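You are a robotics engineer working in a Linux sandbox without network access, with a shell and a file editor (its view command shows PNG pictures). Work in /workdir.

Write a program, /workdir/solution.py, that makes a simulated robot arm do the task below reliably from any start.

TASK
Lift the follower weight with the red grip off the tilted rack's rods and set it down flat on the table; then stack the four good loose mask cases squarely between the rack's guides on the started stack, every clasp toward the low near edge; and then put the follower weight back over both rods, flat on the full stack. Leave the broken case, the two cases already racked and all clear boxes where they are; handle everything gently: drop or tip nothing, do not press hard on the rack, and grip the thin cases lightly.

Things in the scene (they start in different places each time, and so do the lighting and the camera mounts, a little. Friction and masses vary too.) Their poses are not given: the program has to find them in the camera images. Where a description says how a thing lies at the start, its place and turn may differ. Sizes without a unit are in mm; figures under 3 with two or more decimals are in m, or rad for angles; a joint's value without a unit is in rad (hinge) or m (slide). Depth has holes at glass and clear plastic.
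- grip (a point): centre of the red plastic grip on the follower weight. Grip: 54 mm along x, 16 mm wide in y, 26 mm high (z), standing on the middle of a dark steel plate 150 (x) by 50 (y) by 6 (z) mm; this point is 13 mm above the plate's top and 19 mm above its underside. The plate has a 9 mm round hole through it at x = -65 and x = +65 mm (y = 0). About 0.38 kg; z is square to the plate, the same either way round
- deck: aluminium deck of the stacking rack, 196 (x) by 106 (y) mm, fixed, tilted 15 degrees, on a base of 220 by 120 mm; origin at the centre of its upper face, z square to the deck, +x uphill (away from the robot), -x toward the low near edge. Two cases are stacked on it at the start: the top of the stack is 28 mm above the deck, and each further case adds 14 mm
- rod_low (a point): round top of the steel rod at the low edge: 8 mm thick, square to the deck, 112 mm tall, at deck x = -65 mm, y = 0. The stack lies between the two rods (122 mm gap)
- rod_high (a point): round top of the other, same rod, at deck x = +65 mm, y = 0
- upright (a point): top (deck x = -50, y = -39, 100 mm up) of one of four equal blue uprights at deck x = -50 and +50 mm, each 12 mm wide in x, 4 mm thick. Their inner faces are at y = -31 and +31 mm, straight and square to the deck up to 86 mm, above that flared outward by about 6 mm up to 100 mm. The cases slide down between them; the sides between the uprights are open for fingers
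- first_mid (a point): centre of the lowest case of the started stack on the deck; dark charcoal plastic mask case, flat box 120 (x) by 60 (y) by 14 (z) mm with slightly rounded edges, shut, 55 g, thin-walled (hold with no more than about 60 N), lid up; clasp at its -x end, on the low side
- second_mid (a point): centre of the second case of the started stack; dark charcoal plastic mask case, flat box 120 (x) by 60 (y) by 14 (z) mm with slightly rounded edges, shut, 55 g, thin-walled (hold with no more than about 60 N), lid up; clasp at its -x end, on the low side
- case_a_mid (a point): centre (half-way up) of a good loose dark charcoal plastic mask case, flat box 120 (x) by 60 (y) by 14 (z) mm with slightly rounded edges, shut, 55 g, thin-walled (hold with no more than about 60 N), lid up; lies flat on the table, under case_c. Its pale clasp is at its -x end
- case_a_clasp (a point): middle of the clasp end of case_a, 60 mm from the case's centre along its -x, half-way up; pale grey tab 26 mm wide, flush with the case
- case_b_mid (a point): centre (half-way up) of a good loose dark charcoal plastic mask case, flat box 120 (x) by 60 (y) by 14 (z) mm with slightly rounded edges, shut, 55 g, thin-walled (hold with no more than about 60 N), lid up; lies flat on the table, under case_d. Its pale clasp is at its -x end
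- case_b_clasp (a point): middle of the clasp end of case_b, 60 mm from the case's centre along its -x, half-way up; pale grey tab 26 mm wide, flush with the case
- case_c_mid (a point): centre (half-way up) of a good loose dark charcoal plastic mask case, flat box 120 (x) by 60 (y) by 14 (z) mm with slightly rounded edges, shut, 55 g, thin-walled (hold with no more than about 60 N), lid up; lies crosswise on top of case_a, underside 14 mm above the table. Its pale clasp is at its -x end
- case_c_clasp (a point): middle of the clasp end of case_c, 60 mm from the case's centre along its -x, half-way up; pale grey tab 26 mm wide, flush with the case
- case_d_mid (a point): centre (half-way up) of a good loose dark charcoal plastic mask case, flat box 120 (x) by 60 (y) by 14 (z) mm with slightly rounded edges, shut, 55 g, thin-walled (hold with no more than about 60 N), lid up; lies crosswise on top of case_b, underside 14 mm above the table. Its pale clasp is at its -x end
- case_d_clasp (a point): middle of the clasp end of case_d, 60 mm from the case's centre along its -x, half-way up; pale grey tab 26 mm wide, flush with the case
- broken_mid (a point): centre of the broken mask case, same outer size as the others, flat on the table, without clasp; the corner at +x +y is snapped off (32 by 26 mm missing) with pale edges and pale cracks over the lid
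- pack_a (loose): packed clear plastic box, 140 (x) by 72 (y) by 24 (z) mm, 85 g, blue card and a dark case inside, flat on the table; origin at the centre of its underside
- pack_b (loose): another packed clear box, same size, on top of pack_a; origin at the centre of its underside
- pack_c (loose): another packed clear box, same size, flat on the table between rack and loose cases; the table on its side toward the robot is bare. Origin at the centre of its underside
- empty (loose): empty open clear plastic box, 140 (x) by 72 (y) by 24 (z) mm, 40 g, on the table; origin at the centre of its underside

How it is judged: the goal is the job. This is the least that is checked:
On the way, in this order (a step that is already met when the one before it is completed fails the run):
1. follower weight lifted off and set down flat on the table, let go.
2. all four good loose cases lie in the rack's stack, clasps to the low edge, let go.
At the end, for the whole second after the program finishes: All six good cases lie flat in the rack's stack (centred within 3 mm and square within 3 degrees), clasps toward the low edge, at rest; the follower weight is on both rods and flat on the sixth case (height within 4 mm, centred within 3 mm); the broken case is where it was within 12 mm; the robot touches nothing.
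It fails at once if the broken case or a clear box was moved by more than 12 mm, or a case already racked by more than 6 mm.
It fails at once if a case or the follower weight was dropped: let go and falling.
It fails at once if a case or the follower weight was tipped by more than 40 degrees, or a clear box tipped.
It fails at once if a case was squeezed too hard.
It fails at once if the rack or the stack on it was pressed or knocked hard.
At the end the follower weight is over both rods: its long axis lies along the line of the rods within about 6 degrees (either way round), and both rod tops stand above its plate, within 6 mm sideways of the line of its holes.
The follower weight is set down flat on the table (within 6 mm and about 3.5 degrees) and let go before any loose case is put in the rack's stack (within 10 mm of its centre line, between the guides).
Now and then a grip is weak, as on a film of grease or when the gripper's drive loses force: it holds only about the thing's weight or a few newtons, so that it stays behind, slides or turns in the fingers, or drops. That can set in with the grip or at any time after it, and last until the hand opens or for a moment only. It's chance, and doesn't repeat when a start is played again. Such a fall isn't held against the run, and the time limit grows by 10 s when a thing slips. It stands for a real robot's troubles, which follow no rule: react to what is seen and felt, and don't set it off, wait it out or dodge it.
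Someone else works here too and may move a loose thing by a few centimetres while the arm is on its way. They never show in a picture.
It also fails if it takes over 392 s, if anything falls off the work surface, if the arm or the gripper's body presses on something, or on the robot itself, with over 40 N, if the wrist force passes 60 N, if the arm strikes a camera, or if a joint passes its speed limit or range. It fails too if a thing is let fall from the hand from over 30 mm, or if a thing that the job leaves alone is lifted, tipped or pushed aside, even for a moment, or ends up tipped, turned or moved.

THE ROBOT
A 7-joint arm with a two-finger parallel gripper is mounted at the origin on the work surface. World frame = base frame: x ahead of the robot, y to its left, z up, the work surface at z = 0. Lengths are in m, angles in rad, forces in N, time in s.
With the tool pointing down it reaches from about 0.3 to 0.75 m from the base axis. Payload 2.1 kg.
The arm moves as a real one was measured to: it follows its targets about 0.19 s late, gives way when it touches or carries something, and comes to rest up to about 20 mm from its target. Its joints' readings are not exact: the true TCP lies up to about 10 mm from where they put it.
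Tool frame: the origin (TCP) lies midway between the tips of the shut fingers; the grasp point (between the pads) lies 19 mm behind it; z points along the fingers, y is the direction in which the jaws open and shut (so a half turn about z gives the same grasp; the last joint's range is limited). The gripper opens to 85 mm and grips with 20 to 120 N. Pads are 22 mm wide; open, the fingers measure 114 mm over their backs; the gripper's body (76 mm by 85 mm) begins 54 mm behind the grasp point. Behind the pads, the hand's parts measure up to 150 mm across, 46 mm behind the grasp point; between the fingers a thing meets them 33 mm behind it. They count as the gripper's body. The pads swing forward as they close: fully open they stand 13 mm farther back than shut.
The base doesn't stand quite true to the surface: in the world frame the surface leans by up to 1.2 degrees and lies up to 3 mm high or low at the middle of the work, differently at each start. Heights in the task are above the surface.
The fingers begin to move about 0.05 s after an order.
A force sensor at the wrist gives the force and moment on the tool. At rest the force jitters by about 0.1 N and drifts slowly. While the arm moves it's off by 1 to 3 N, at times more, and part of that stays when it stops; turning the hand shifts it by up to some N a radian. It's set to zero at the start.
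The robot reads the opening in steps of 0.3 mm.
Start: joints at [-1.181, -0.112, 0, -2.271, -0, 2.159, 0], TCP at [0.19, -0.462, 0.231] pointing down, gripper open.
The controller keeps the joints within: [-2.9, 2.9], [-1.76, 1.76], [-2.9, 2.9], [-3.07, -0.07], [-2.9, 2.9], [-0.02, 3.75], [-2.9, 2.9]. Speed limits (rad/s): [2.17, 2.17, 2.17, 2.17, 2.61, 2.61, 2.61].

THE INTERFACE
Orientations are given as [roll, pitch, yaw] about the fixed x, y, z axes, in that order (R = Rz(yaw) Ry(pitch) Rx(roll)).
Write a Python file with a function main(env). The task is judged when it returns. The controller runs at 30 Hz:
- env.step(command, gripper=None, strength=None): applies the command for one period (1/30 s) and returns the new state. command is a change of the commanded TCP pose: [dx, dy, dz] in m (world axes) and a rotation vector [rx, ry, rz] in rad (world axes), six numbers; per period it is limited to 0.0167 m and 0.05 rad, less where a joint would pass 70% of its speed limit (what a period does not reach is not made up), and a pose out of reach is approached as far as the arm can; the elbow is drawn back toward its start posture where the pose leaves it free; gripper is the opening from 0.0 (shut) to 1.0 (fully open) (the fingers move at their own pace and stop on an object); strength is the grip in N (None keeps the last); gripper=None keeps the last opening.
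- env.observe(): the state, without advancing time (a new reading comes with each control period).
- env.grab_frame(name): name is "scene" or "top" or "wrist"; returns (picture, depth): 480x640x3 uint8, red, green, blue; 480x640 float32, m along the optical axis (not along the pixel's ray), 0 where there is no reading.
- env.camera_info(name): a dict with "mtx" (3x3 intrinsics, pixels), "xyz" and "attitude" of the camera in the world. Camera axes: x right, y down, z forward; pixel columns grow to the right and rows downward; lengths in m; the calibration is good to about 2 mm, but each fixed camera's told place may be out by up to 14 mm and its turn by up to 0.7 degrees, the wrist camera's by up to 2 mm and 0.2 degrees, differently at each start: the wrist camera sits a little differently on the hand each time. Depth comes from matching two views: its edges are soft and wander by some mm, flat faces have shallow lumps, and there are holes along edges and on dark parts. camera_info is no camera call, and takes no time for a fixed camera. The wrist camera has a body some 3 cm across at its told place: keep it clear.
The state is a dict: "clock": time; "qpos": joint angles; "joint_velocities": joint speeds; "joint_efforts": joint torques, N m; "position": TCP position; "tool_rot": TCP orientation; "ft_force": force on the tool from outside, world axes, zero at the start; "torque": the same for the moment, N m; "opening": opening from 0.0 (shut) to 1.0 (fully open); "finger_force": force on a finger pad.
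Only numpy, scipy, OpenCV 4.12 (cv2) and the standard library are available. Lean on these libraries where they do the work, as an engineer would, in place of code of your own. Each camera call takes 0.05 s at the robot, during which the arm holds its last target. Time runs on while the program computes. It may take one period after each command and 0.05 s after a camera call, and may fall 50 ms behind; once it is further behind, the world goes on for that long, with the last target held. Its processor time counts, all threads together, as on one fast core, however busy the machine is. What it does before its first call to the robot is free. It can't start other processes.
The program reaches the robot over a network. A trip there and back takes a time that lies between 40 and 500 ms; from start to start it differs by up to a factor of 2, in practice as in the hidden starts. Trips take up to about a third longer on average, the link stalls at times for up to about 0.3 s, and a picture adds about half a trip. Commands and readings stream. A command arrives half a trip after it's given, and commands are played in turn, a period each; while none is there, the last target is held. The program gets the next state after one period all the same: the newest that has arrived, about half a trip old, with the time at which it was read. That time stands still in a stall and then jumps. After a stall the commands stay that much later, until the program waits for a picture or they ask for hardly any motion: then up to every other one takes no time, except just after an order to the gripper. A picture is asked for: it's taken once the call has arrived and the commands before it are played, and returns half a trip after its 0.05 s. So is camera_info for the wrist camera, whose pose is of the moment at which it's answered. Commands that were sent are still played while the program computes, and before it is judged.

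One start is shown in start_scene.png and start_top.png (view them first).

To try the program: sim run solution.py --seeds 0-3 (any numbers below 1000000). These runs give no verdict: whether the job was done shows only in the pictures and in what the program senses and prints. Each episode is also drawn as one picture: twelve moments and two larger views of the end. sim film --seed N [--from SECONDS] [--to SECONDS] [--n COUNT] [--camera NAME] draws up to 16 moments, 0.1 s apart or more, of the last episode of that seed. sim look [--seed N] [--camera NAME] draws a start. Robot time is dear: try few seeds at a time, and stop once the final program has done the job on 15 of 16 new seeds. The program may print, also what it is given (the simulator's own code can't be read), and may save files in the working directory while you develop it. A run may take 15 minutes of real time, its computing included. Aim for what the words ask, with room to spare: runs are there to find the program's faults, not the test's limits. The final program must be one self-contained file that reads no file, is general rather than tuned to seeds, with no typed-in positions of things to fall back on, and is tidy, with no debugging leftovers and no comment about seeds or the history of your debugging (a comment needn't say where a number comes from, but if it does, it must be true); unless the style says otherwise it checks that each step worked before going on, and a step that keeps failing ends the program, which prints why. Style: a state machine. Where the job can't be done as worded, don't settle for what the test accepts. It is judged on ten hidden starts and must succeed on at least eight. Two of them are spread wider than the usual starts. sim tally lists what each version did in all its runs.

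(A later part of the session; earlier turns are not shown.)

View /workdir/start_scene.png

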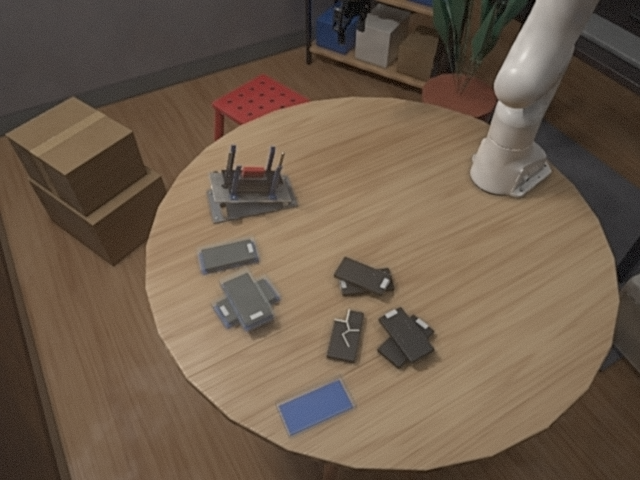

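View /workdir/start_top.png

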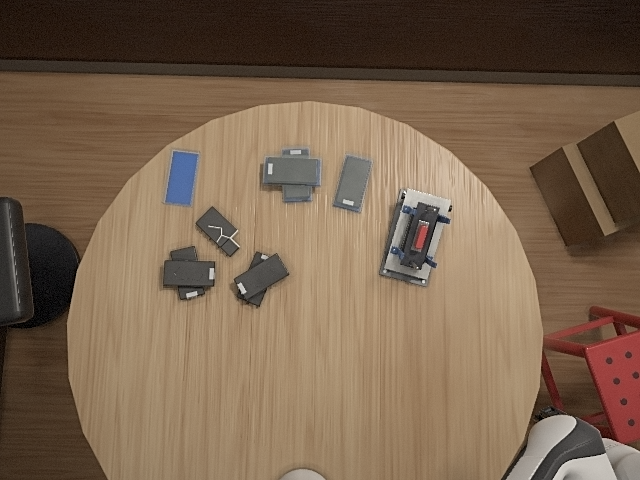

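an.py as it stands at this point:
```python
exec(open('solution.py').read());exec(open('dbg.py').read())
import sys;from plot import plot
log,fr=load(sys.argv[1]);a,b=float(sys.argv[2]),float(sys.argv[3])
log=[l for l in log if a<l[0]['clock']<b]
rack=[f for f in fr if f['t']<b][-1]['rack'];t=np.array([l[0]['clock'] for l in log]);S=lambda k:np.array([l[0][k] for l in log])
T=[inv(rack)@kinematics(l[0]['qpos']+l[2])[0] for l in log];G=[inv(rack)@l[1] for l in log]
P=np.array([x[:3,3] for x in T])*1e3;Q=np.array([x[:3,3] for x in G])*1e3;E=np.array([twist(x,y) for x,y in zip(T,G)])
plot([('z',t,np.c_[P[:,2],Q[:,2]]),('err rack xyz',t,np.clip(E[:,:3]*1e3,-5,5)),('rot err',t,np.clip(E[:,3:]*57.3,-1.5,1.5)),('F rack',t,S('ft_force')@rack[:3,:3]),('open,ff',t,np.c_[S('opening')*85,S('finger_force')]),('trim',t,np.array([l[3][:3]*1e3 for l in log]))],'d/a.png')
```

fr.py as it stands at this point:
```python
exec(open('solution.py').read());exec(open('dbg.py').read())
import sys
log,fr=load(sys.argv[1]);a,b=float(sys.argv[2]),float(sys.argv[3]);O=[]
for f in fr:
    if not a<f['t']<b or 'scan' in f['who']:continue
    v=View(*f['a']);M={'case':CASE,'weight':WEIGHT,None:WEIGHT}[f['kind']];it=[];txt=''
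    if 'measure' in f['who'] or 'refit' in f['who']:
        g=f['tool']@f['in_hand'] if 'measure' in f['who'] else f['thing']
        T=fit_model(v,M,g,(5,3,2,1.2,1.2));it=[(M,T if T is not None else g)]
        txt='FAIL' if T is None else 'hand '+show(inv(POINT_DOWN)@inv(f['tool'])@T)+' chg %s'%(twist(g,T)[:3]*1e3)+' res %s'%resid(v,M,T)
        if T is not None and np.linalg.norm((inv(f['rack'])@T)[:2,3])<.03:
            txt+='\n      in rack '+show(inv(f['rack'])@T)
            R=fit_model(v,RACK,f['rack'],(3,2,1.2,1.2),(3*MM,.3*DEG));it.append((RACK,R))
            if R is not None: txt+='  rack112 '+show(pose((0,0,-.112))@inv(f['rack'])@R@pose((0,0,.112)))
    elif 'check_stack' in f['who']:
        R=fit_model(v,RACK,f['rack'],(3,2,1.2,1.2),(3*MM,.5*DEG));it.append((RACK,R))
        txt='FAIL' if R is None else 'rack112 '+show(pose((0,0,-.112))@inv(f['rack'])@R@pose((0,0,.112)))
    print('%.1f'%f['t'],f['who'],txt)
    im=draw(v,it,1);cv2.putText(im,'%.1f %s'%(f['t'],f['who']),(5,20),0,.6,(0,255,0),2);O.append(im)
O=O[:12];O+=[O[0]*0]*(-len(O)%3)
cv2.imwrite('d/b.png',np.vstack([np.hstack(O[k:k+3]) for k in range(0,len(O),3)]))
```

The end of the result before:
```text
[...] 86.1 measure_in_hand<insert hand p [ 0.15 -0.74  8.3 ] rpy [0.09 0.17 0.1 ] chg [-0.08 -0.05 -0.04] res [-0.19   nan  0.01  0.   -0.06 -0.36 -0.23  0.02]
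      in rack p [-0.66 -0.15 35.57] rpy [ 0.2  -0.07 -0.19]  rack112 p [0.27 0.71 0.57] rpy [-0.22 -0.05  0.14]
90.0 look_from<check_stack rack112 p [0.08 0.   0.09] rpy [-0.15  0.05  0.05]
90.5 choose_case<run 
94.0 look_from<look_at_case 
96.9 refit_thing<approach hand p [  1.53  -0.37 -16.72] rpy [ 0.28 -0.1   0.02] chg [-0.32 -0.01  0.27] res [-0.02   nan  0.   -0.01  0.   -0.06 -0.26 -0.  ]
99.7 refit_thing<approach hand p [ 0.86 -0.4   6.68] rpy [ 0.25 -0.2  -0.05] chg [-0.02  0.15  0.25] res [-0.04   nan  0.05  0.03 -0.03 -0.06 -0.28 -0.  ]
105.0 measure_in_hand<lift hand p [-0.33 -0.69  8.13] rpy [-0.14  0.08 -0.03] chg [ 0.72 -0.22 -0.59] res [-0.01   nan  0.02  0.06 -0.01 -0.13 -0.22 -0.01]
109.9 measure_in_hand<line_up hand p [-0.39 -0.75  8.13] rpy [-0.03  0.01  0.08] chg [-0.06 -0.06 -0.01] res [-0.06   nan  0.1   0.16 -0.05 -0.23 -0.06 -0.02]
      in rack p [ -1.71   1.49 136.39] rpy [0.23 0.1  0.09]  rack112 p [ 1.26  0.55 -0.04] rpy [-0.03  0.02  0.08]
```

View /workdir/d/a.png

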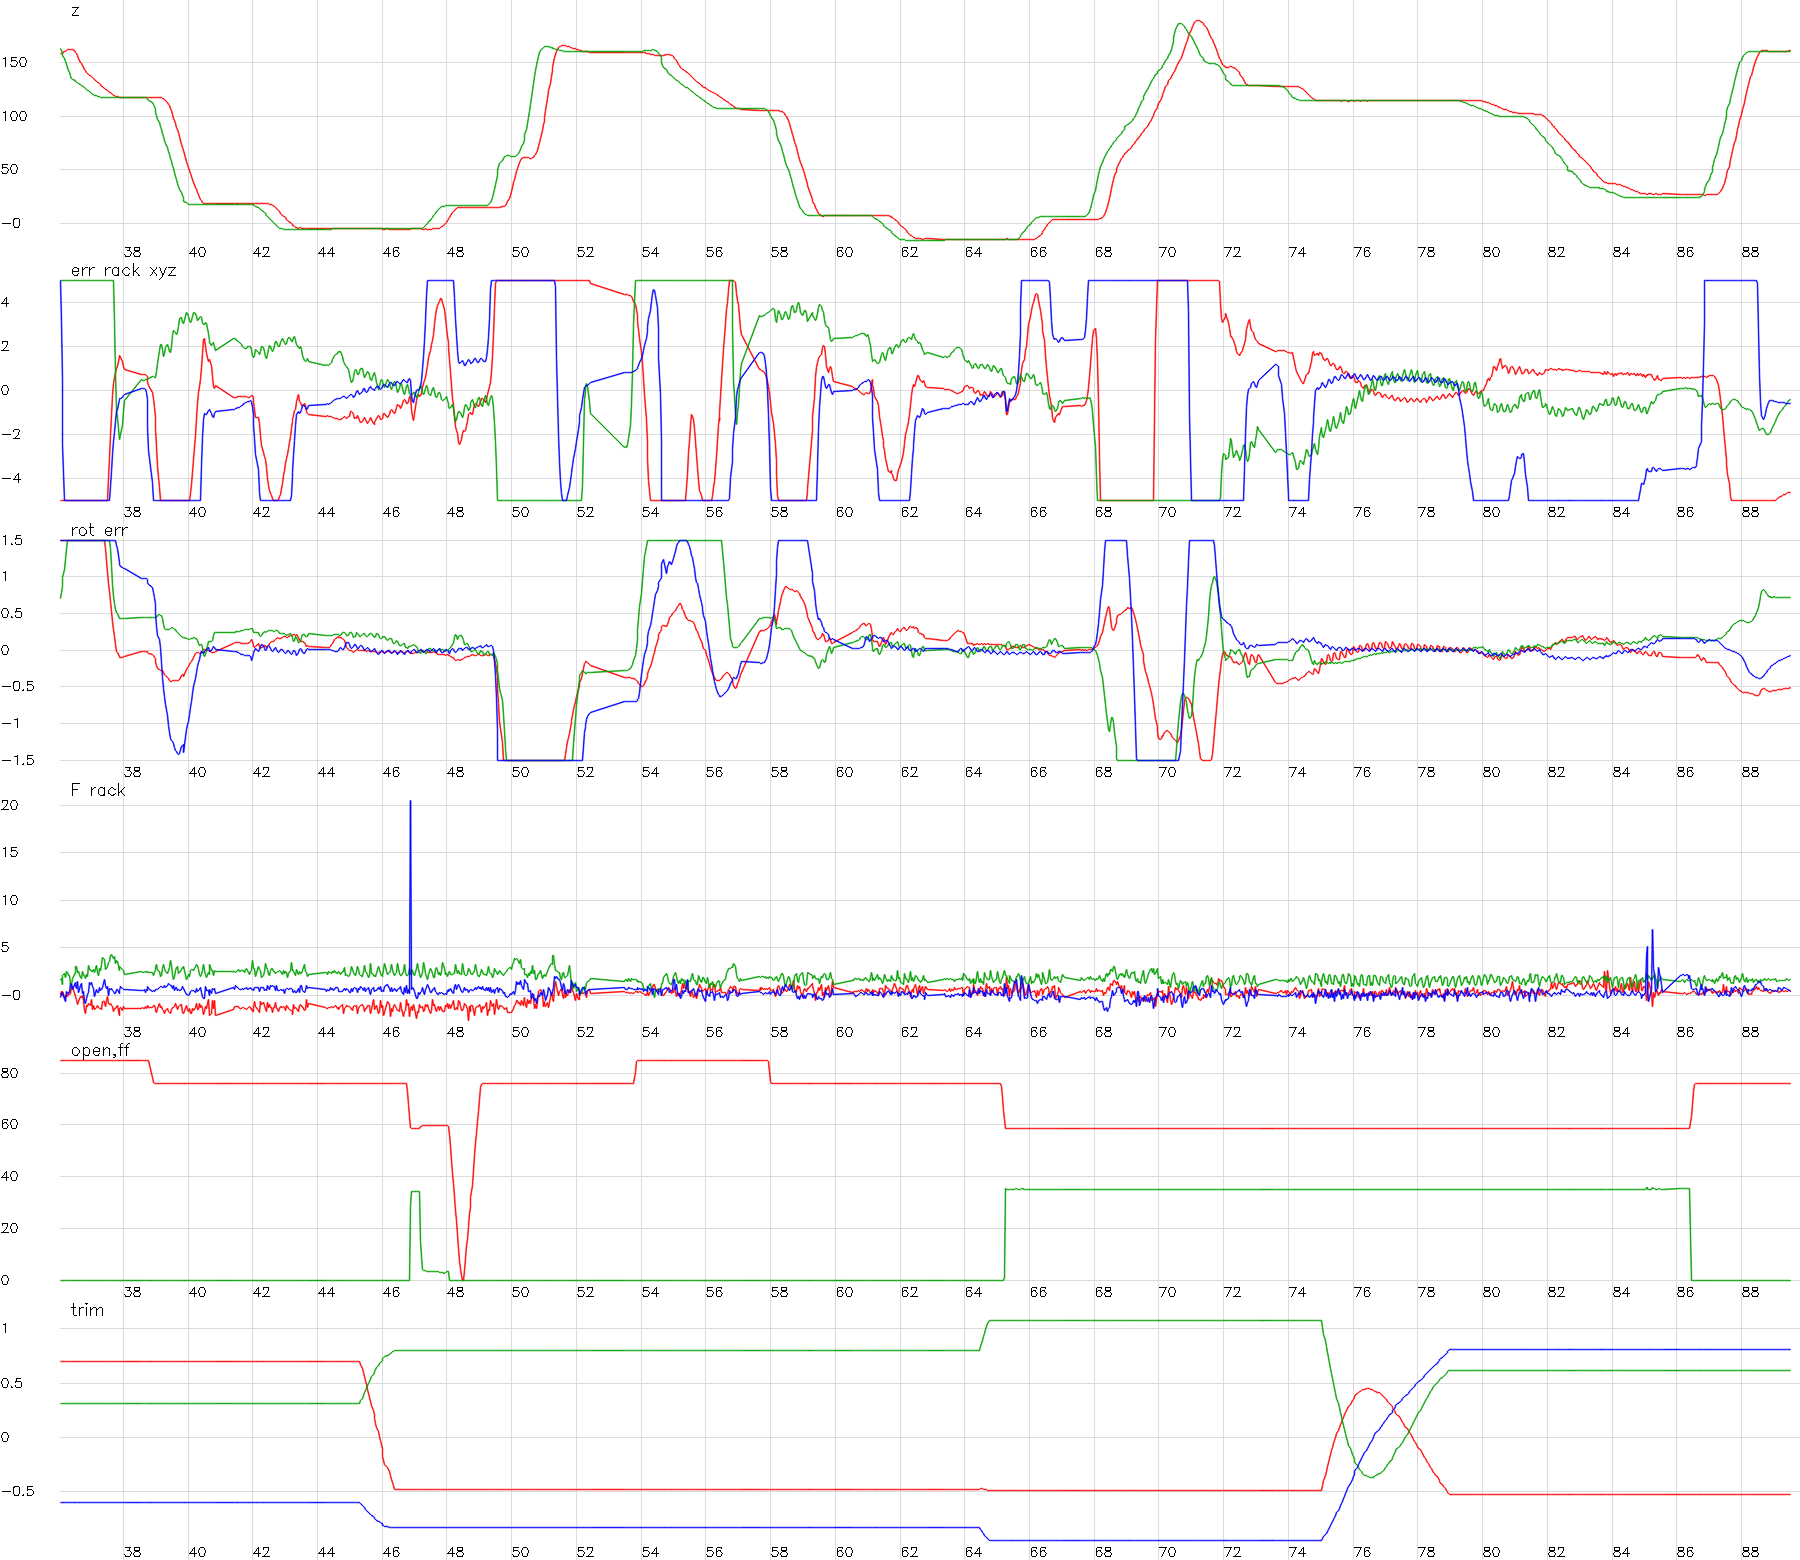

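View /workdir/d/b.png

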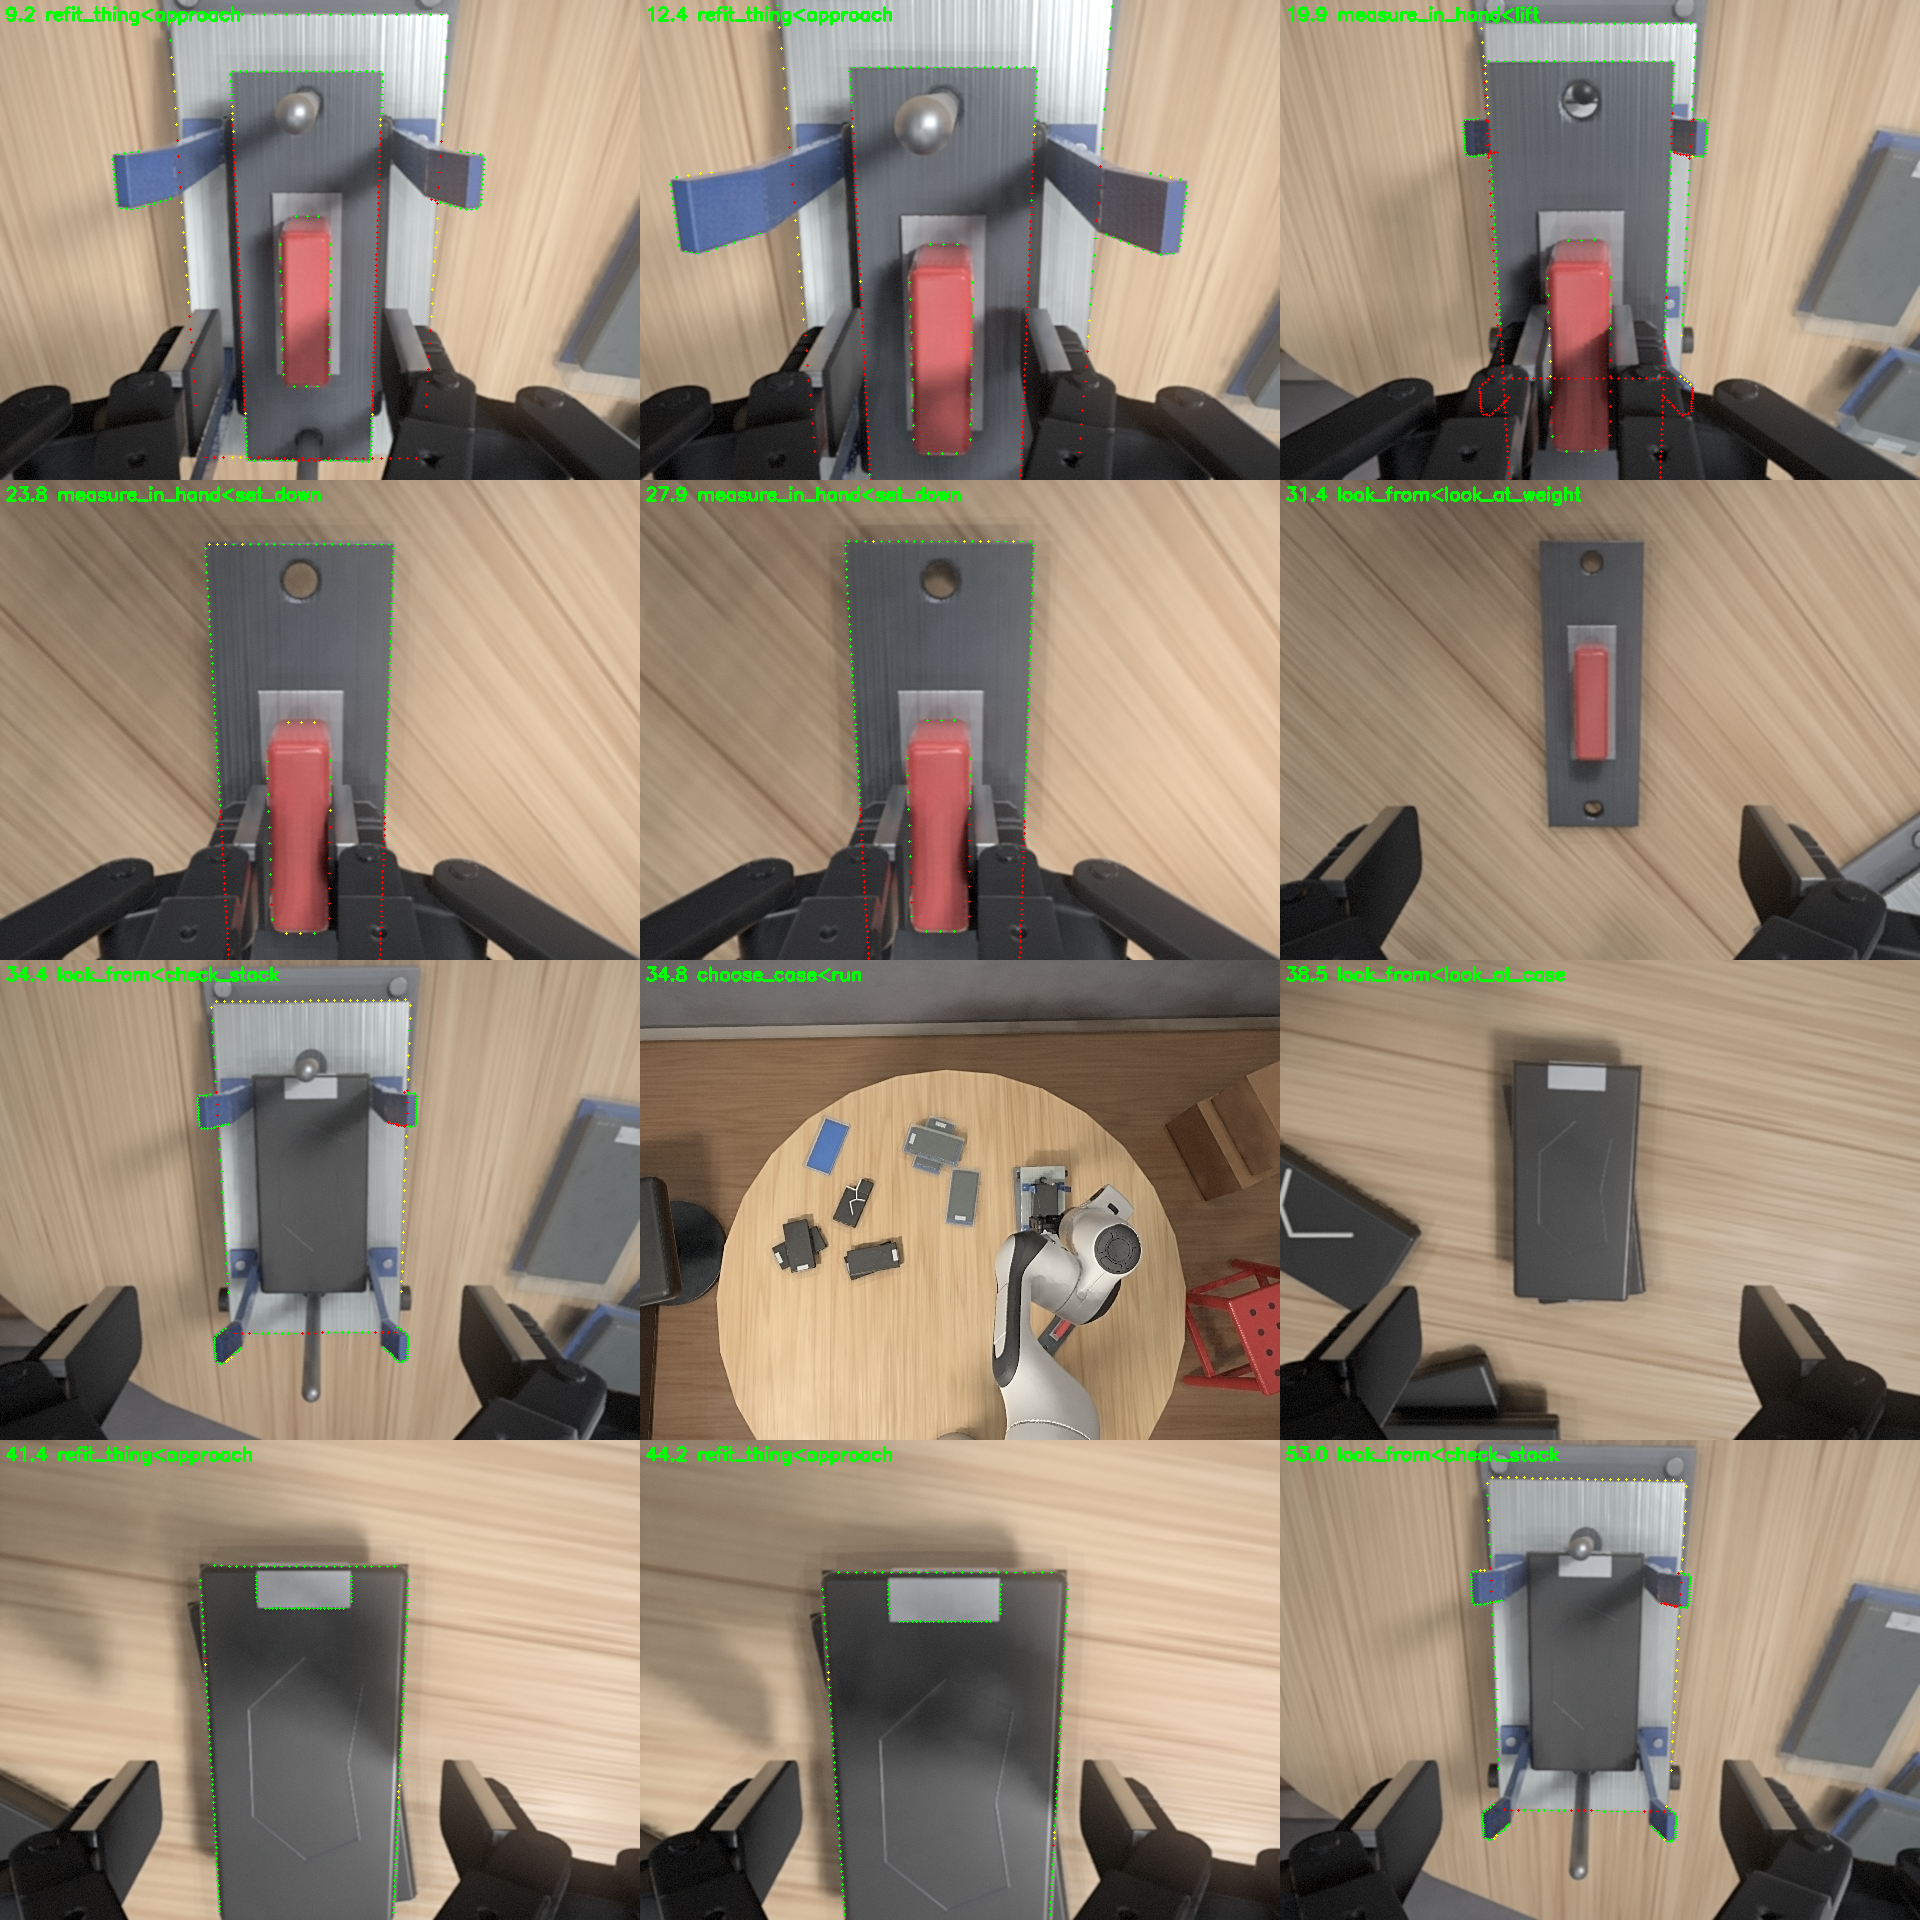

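```bash
cd /workdir; python3 an.py d/sal2915391.pkl 197 236; python3 fr.py d/sal2915391.pkl 66 111 >/dev/null 2>&1
```

View /workdir/d/a.png

View /workdir/d/b.png

```bash
cd /workdir; sim film --seed 1 --from 198 --to 207 --n 12 --camera wrist
```

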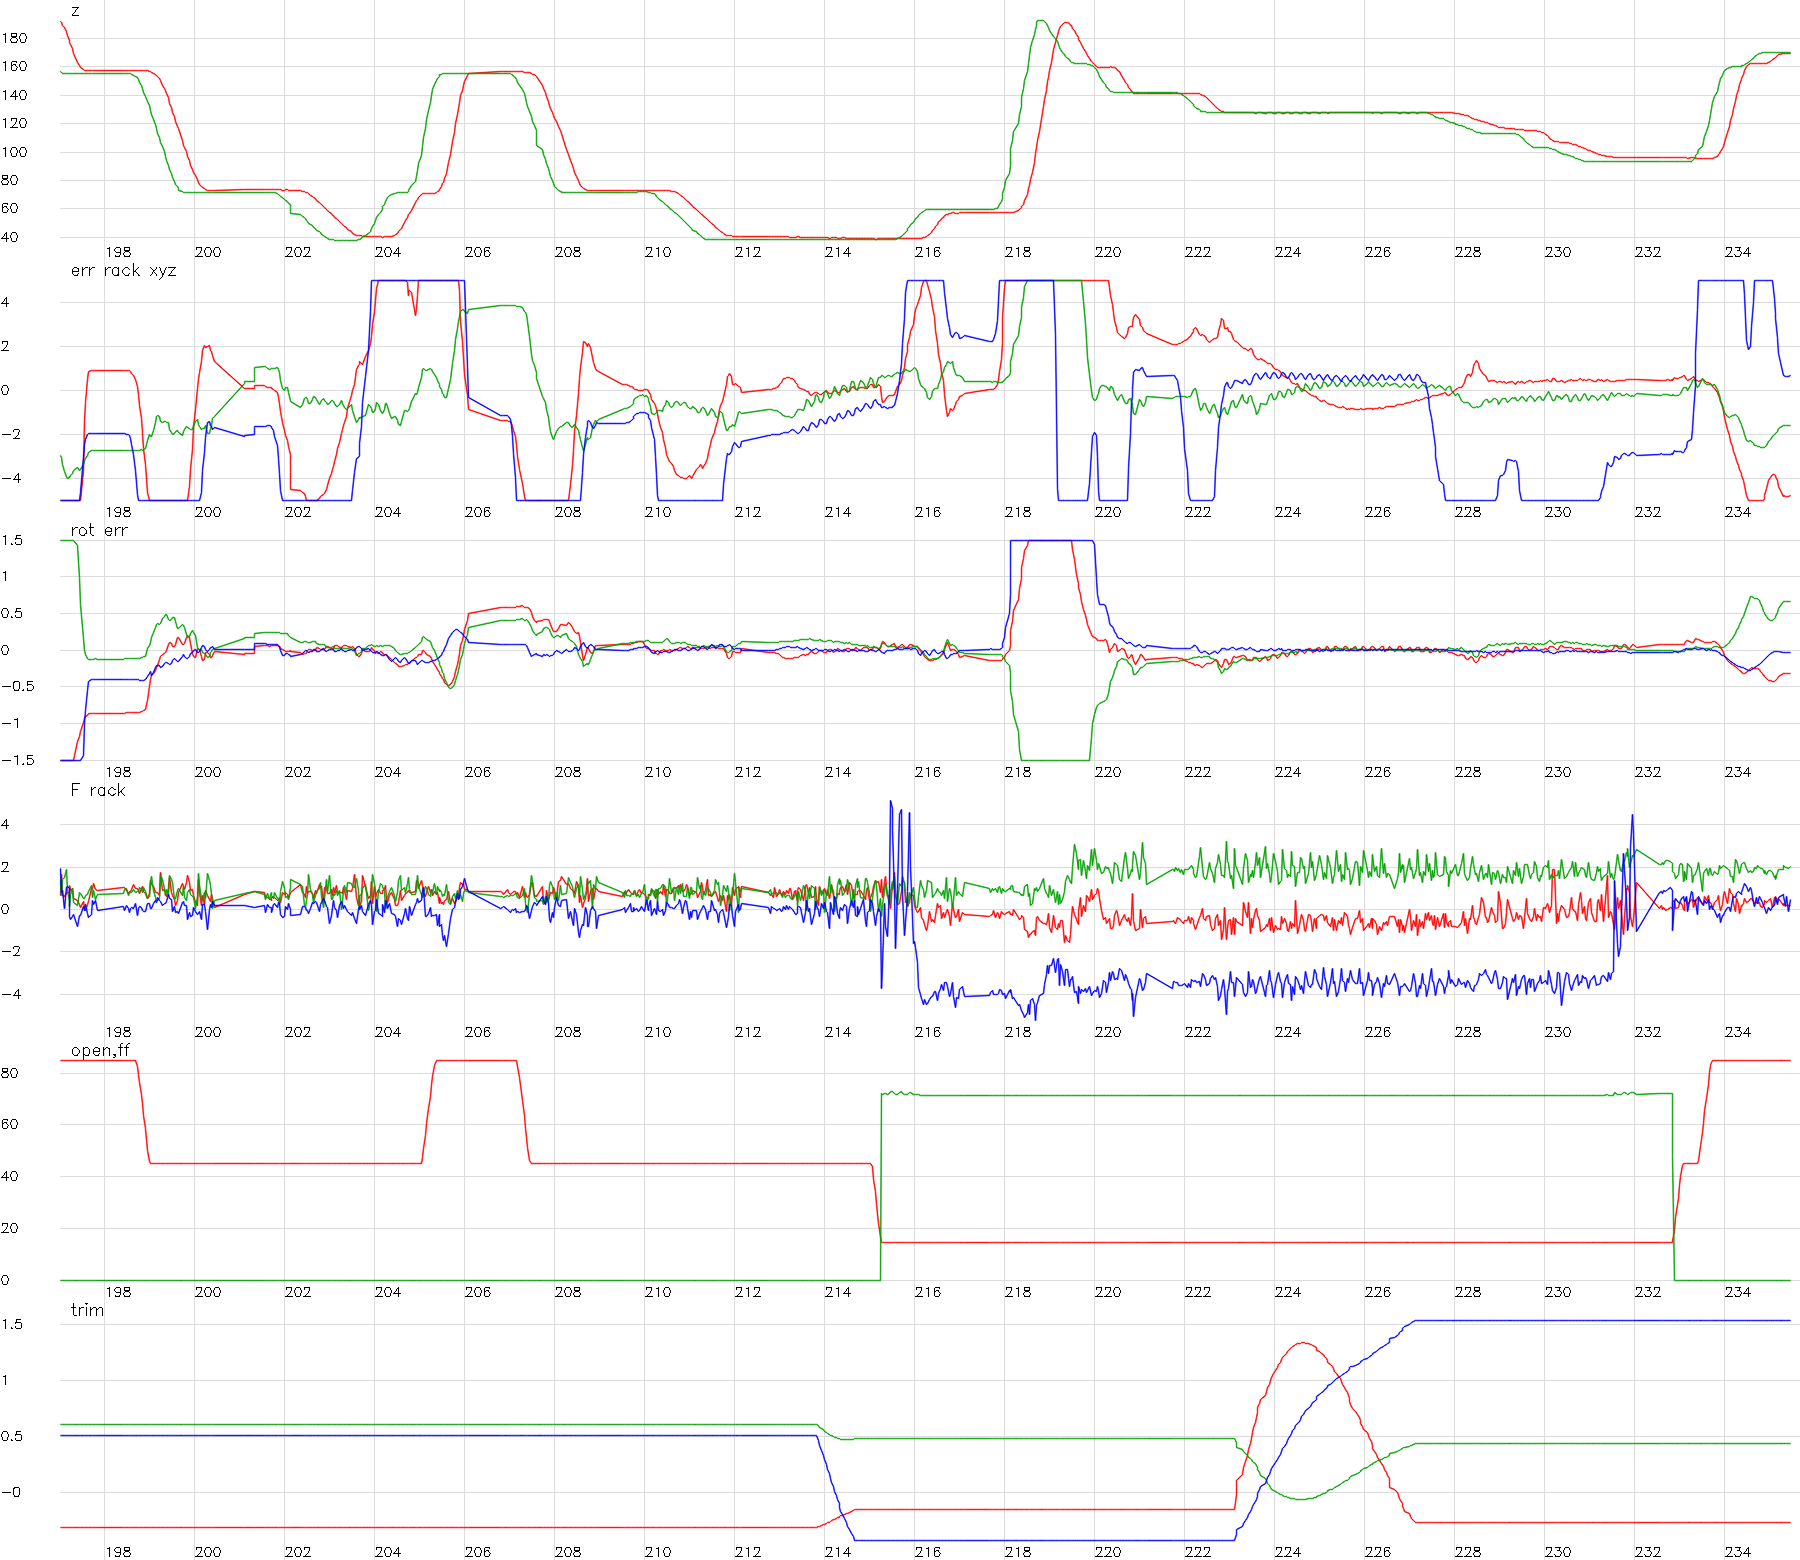

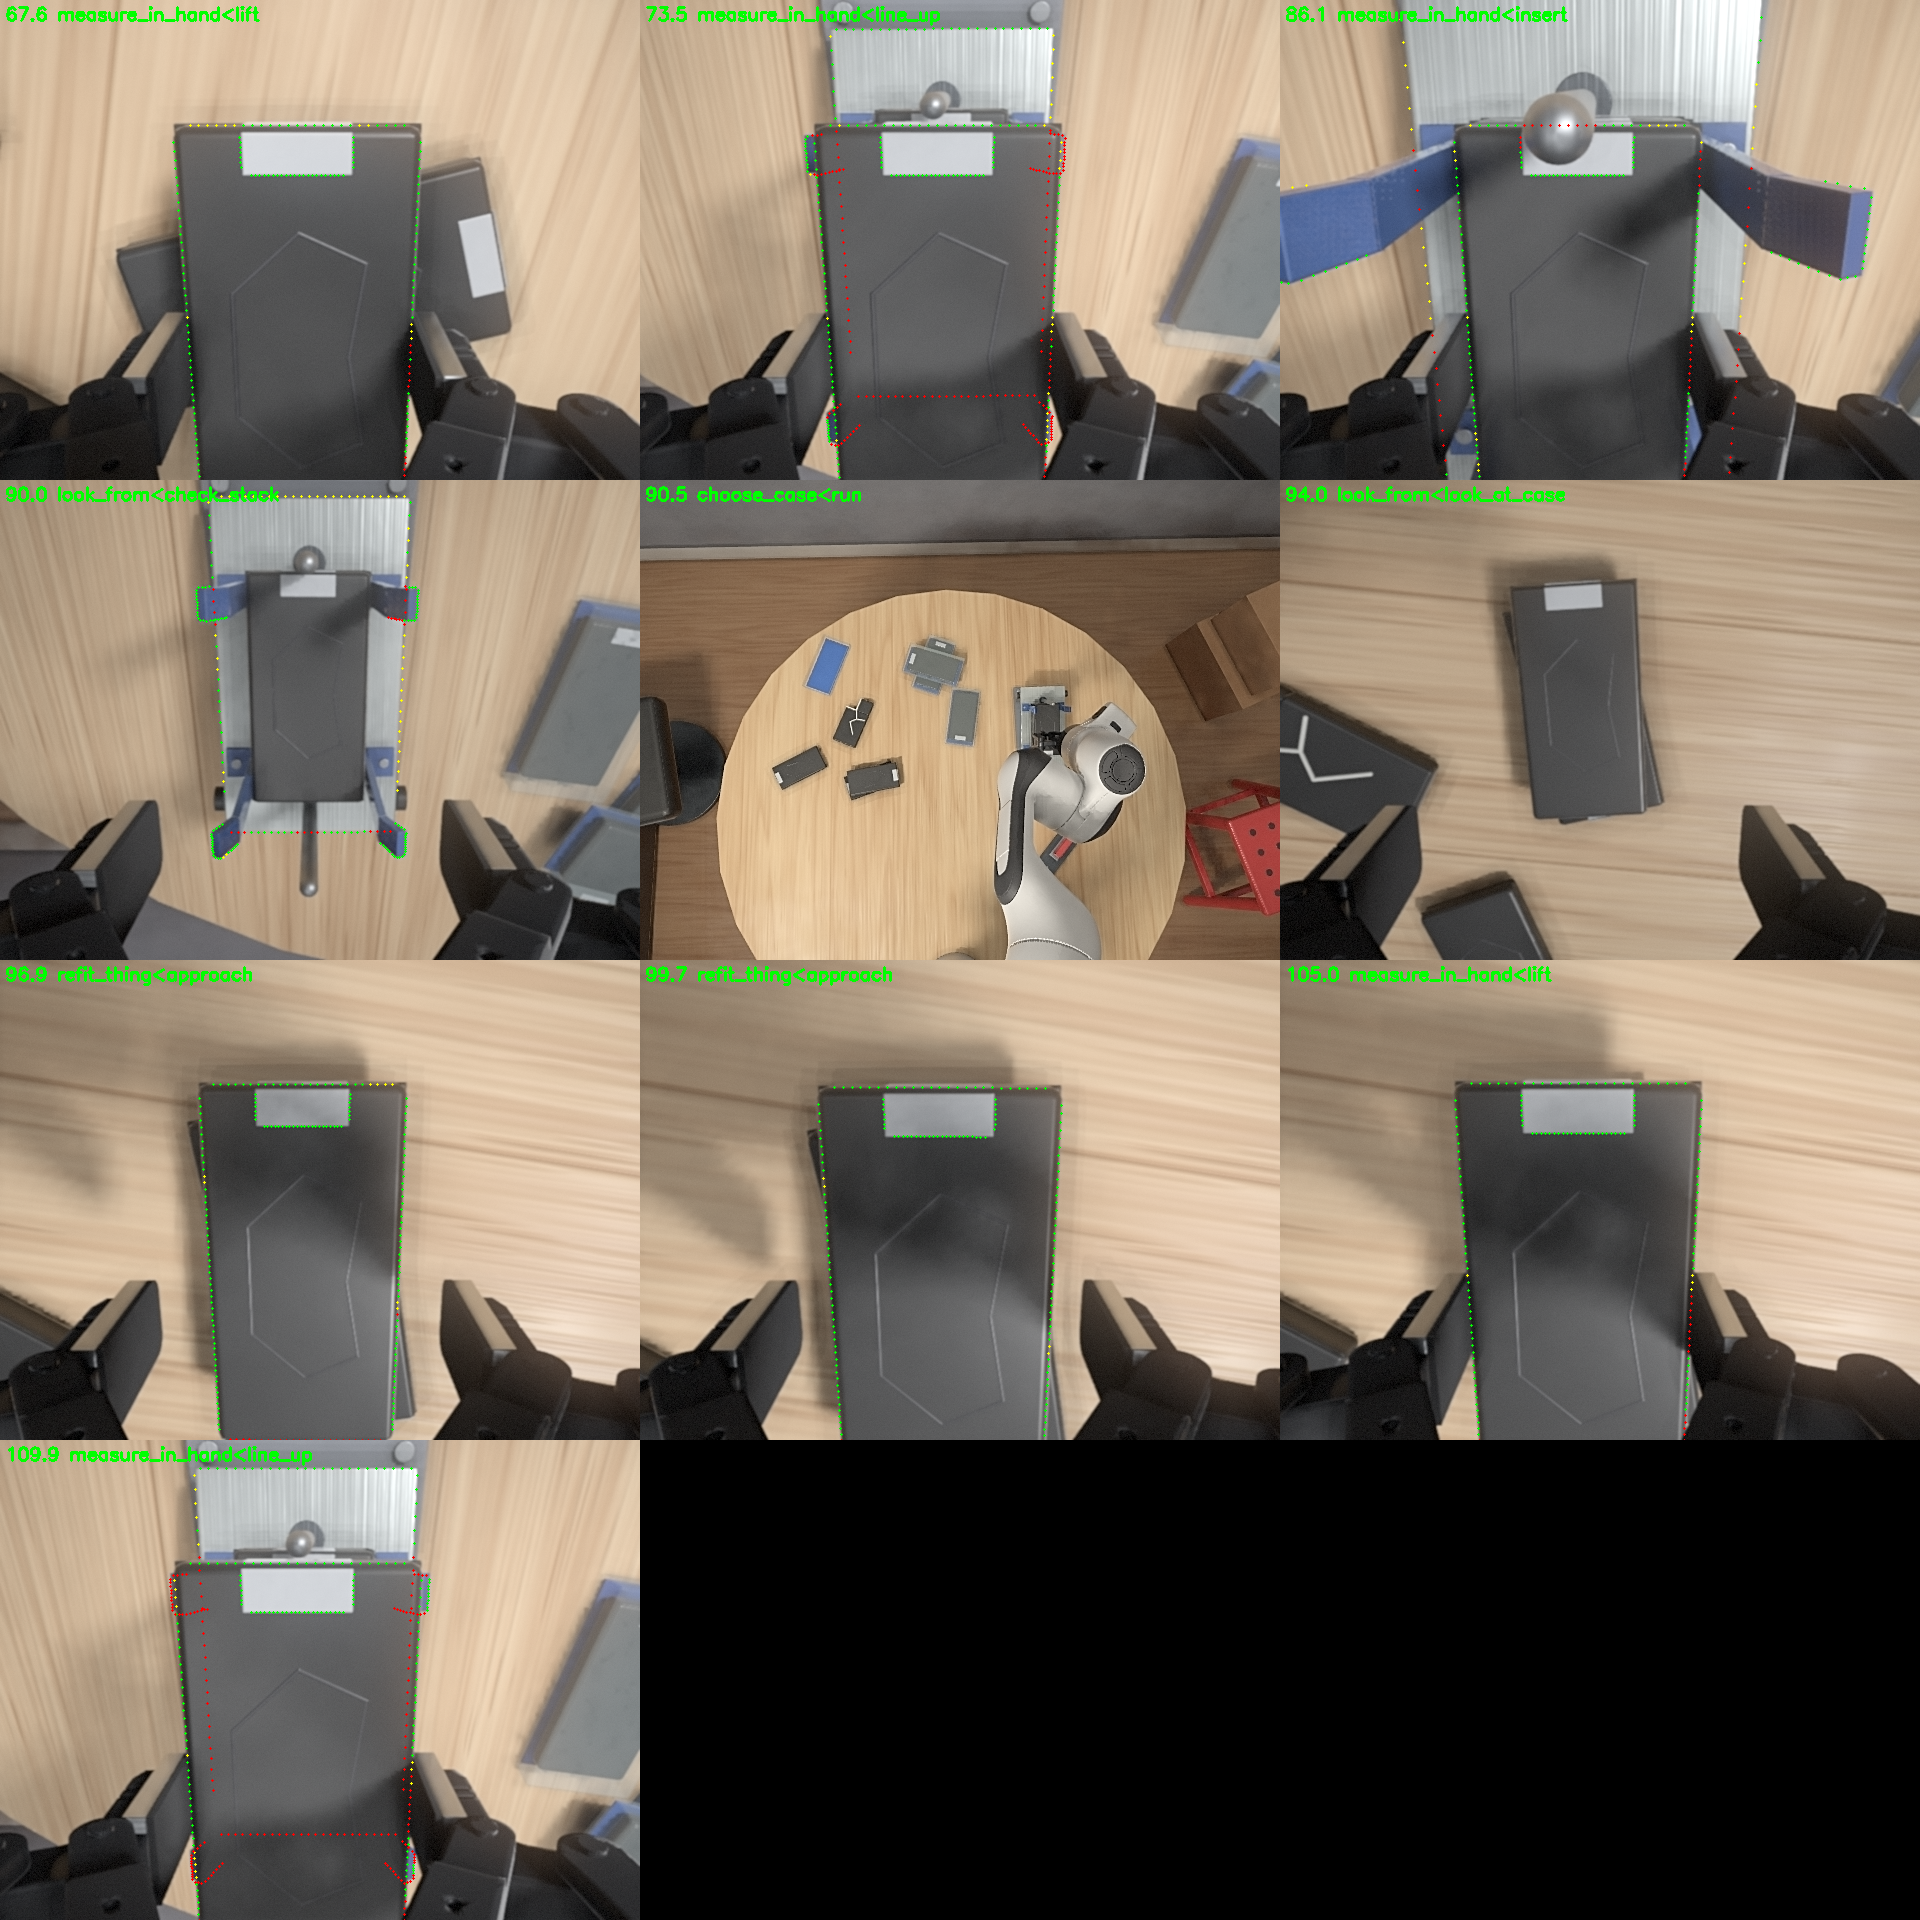

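```text
picture: /workdir/pics/part_0_1.png
```

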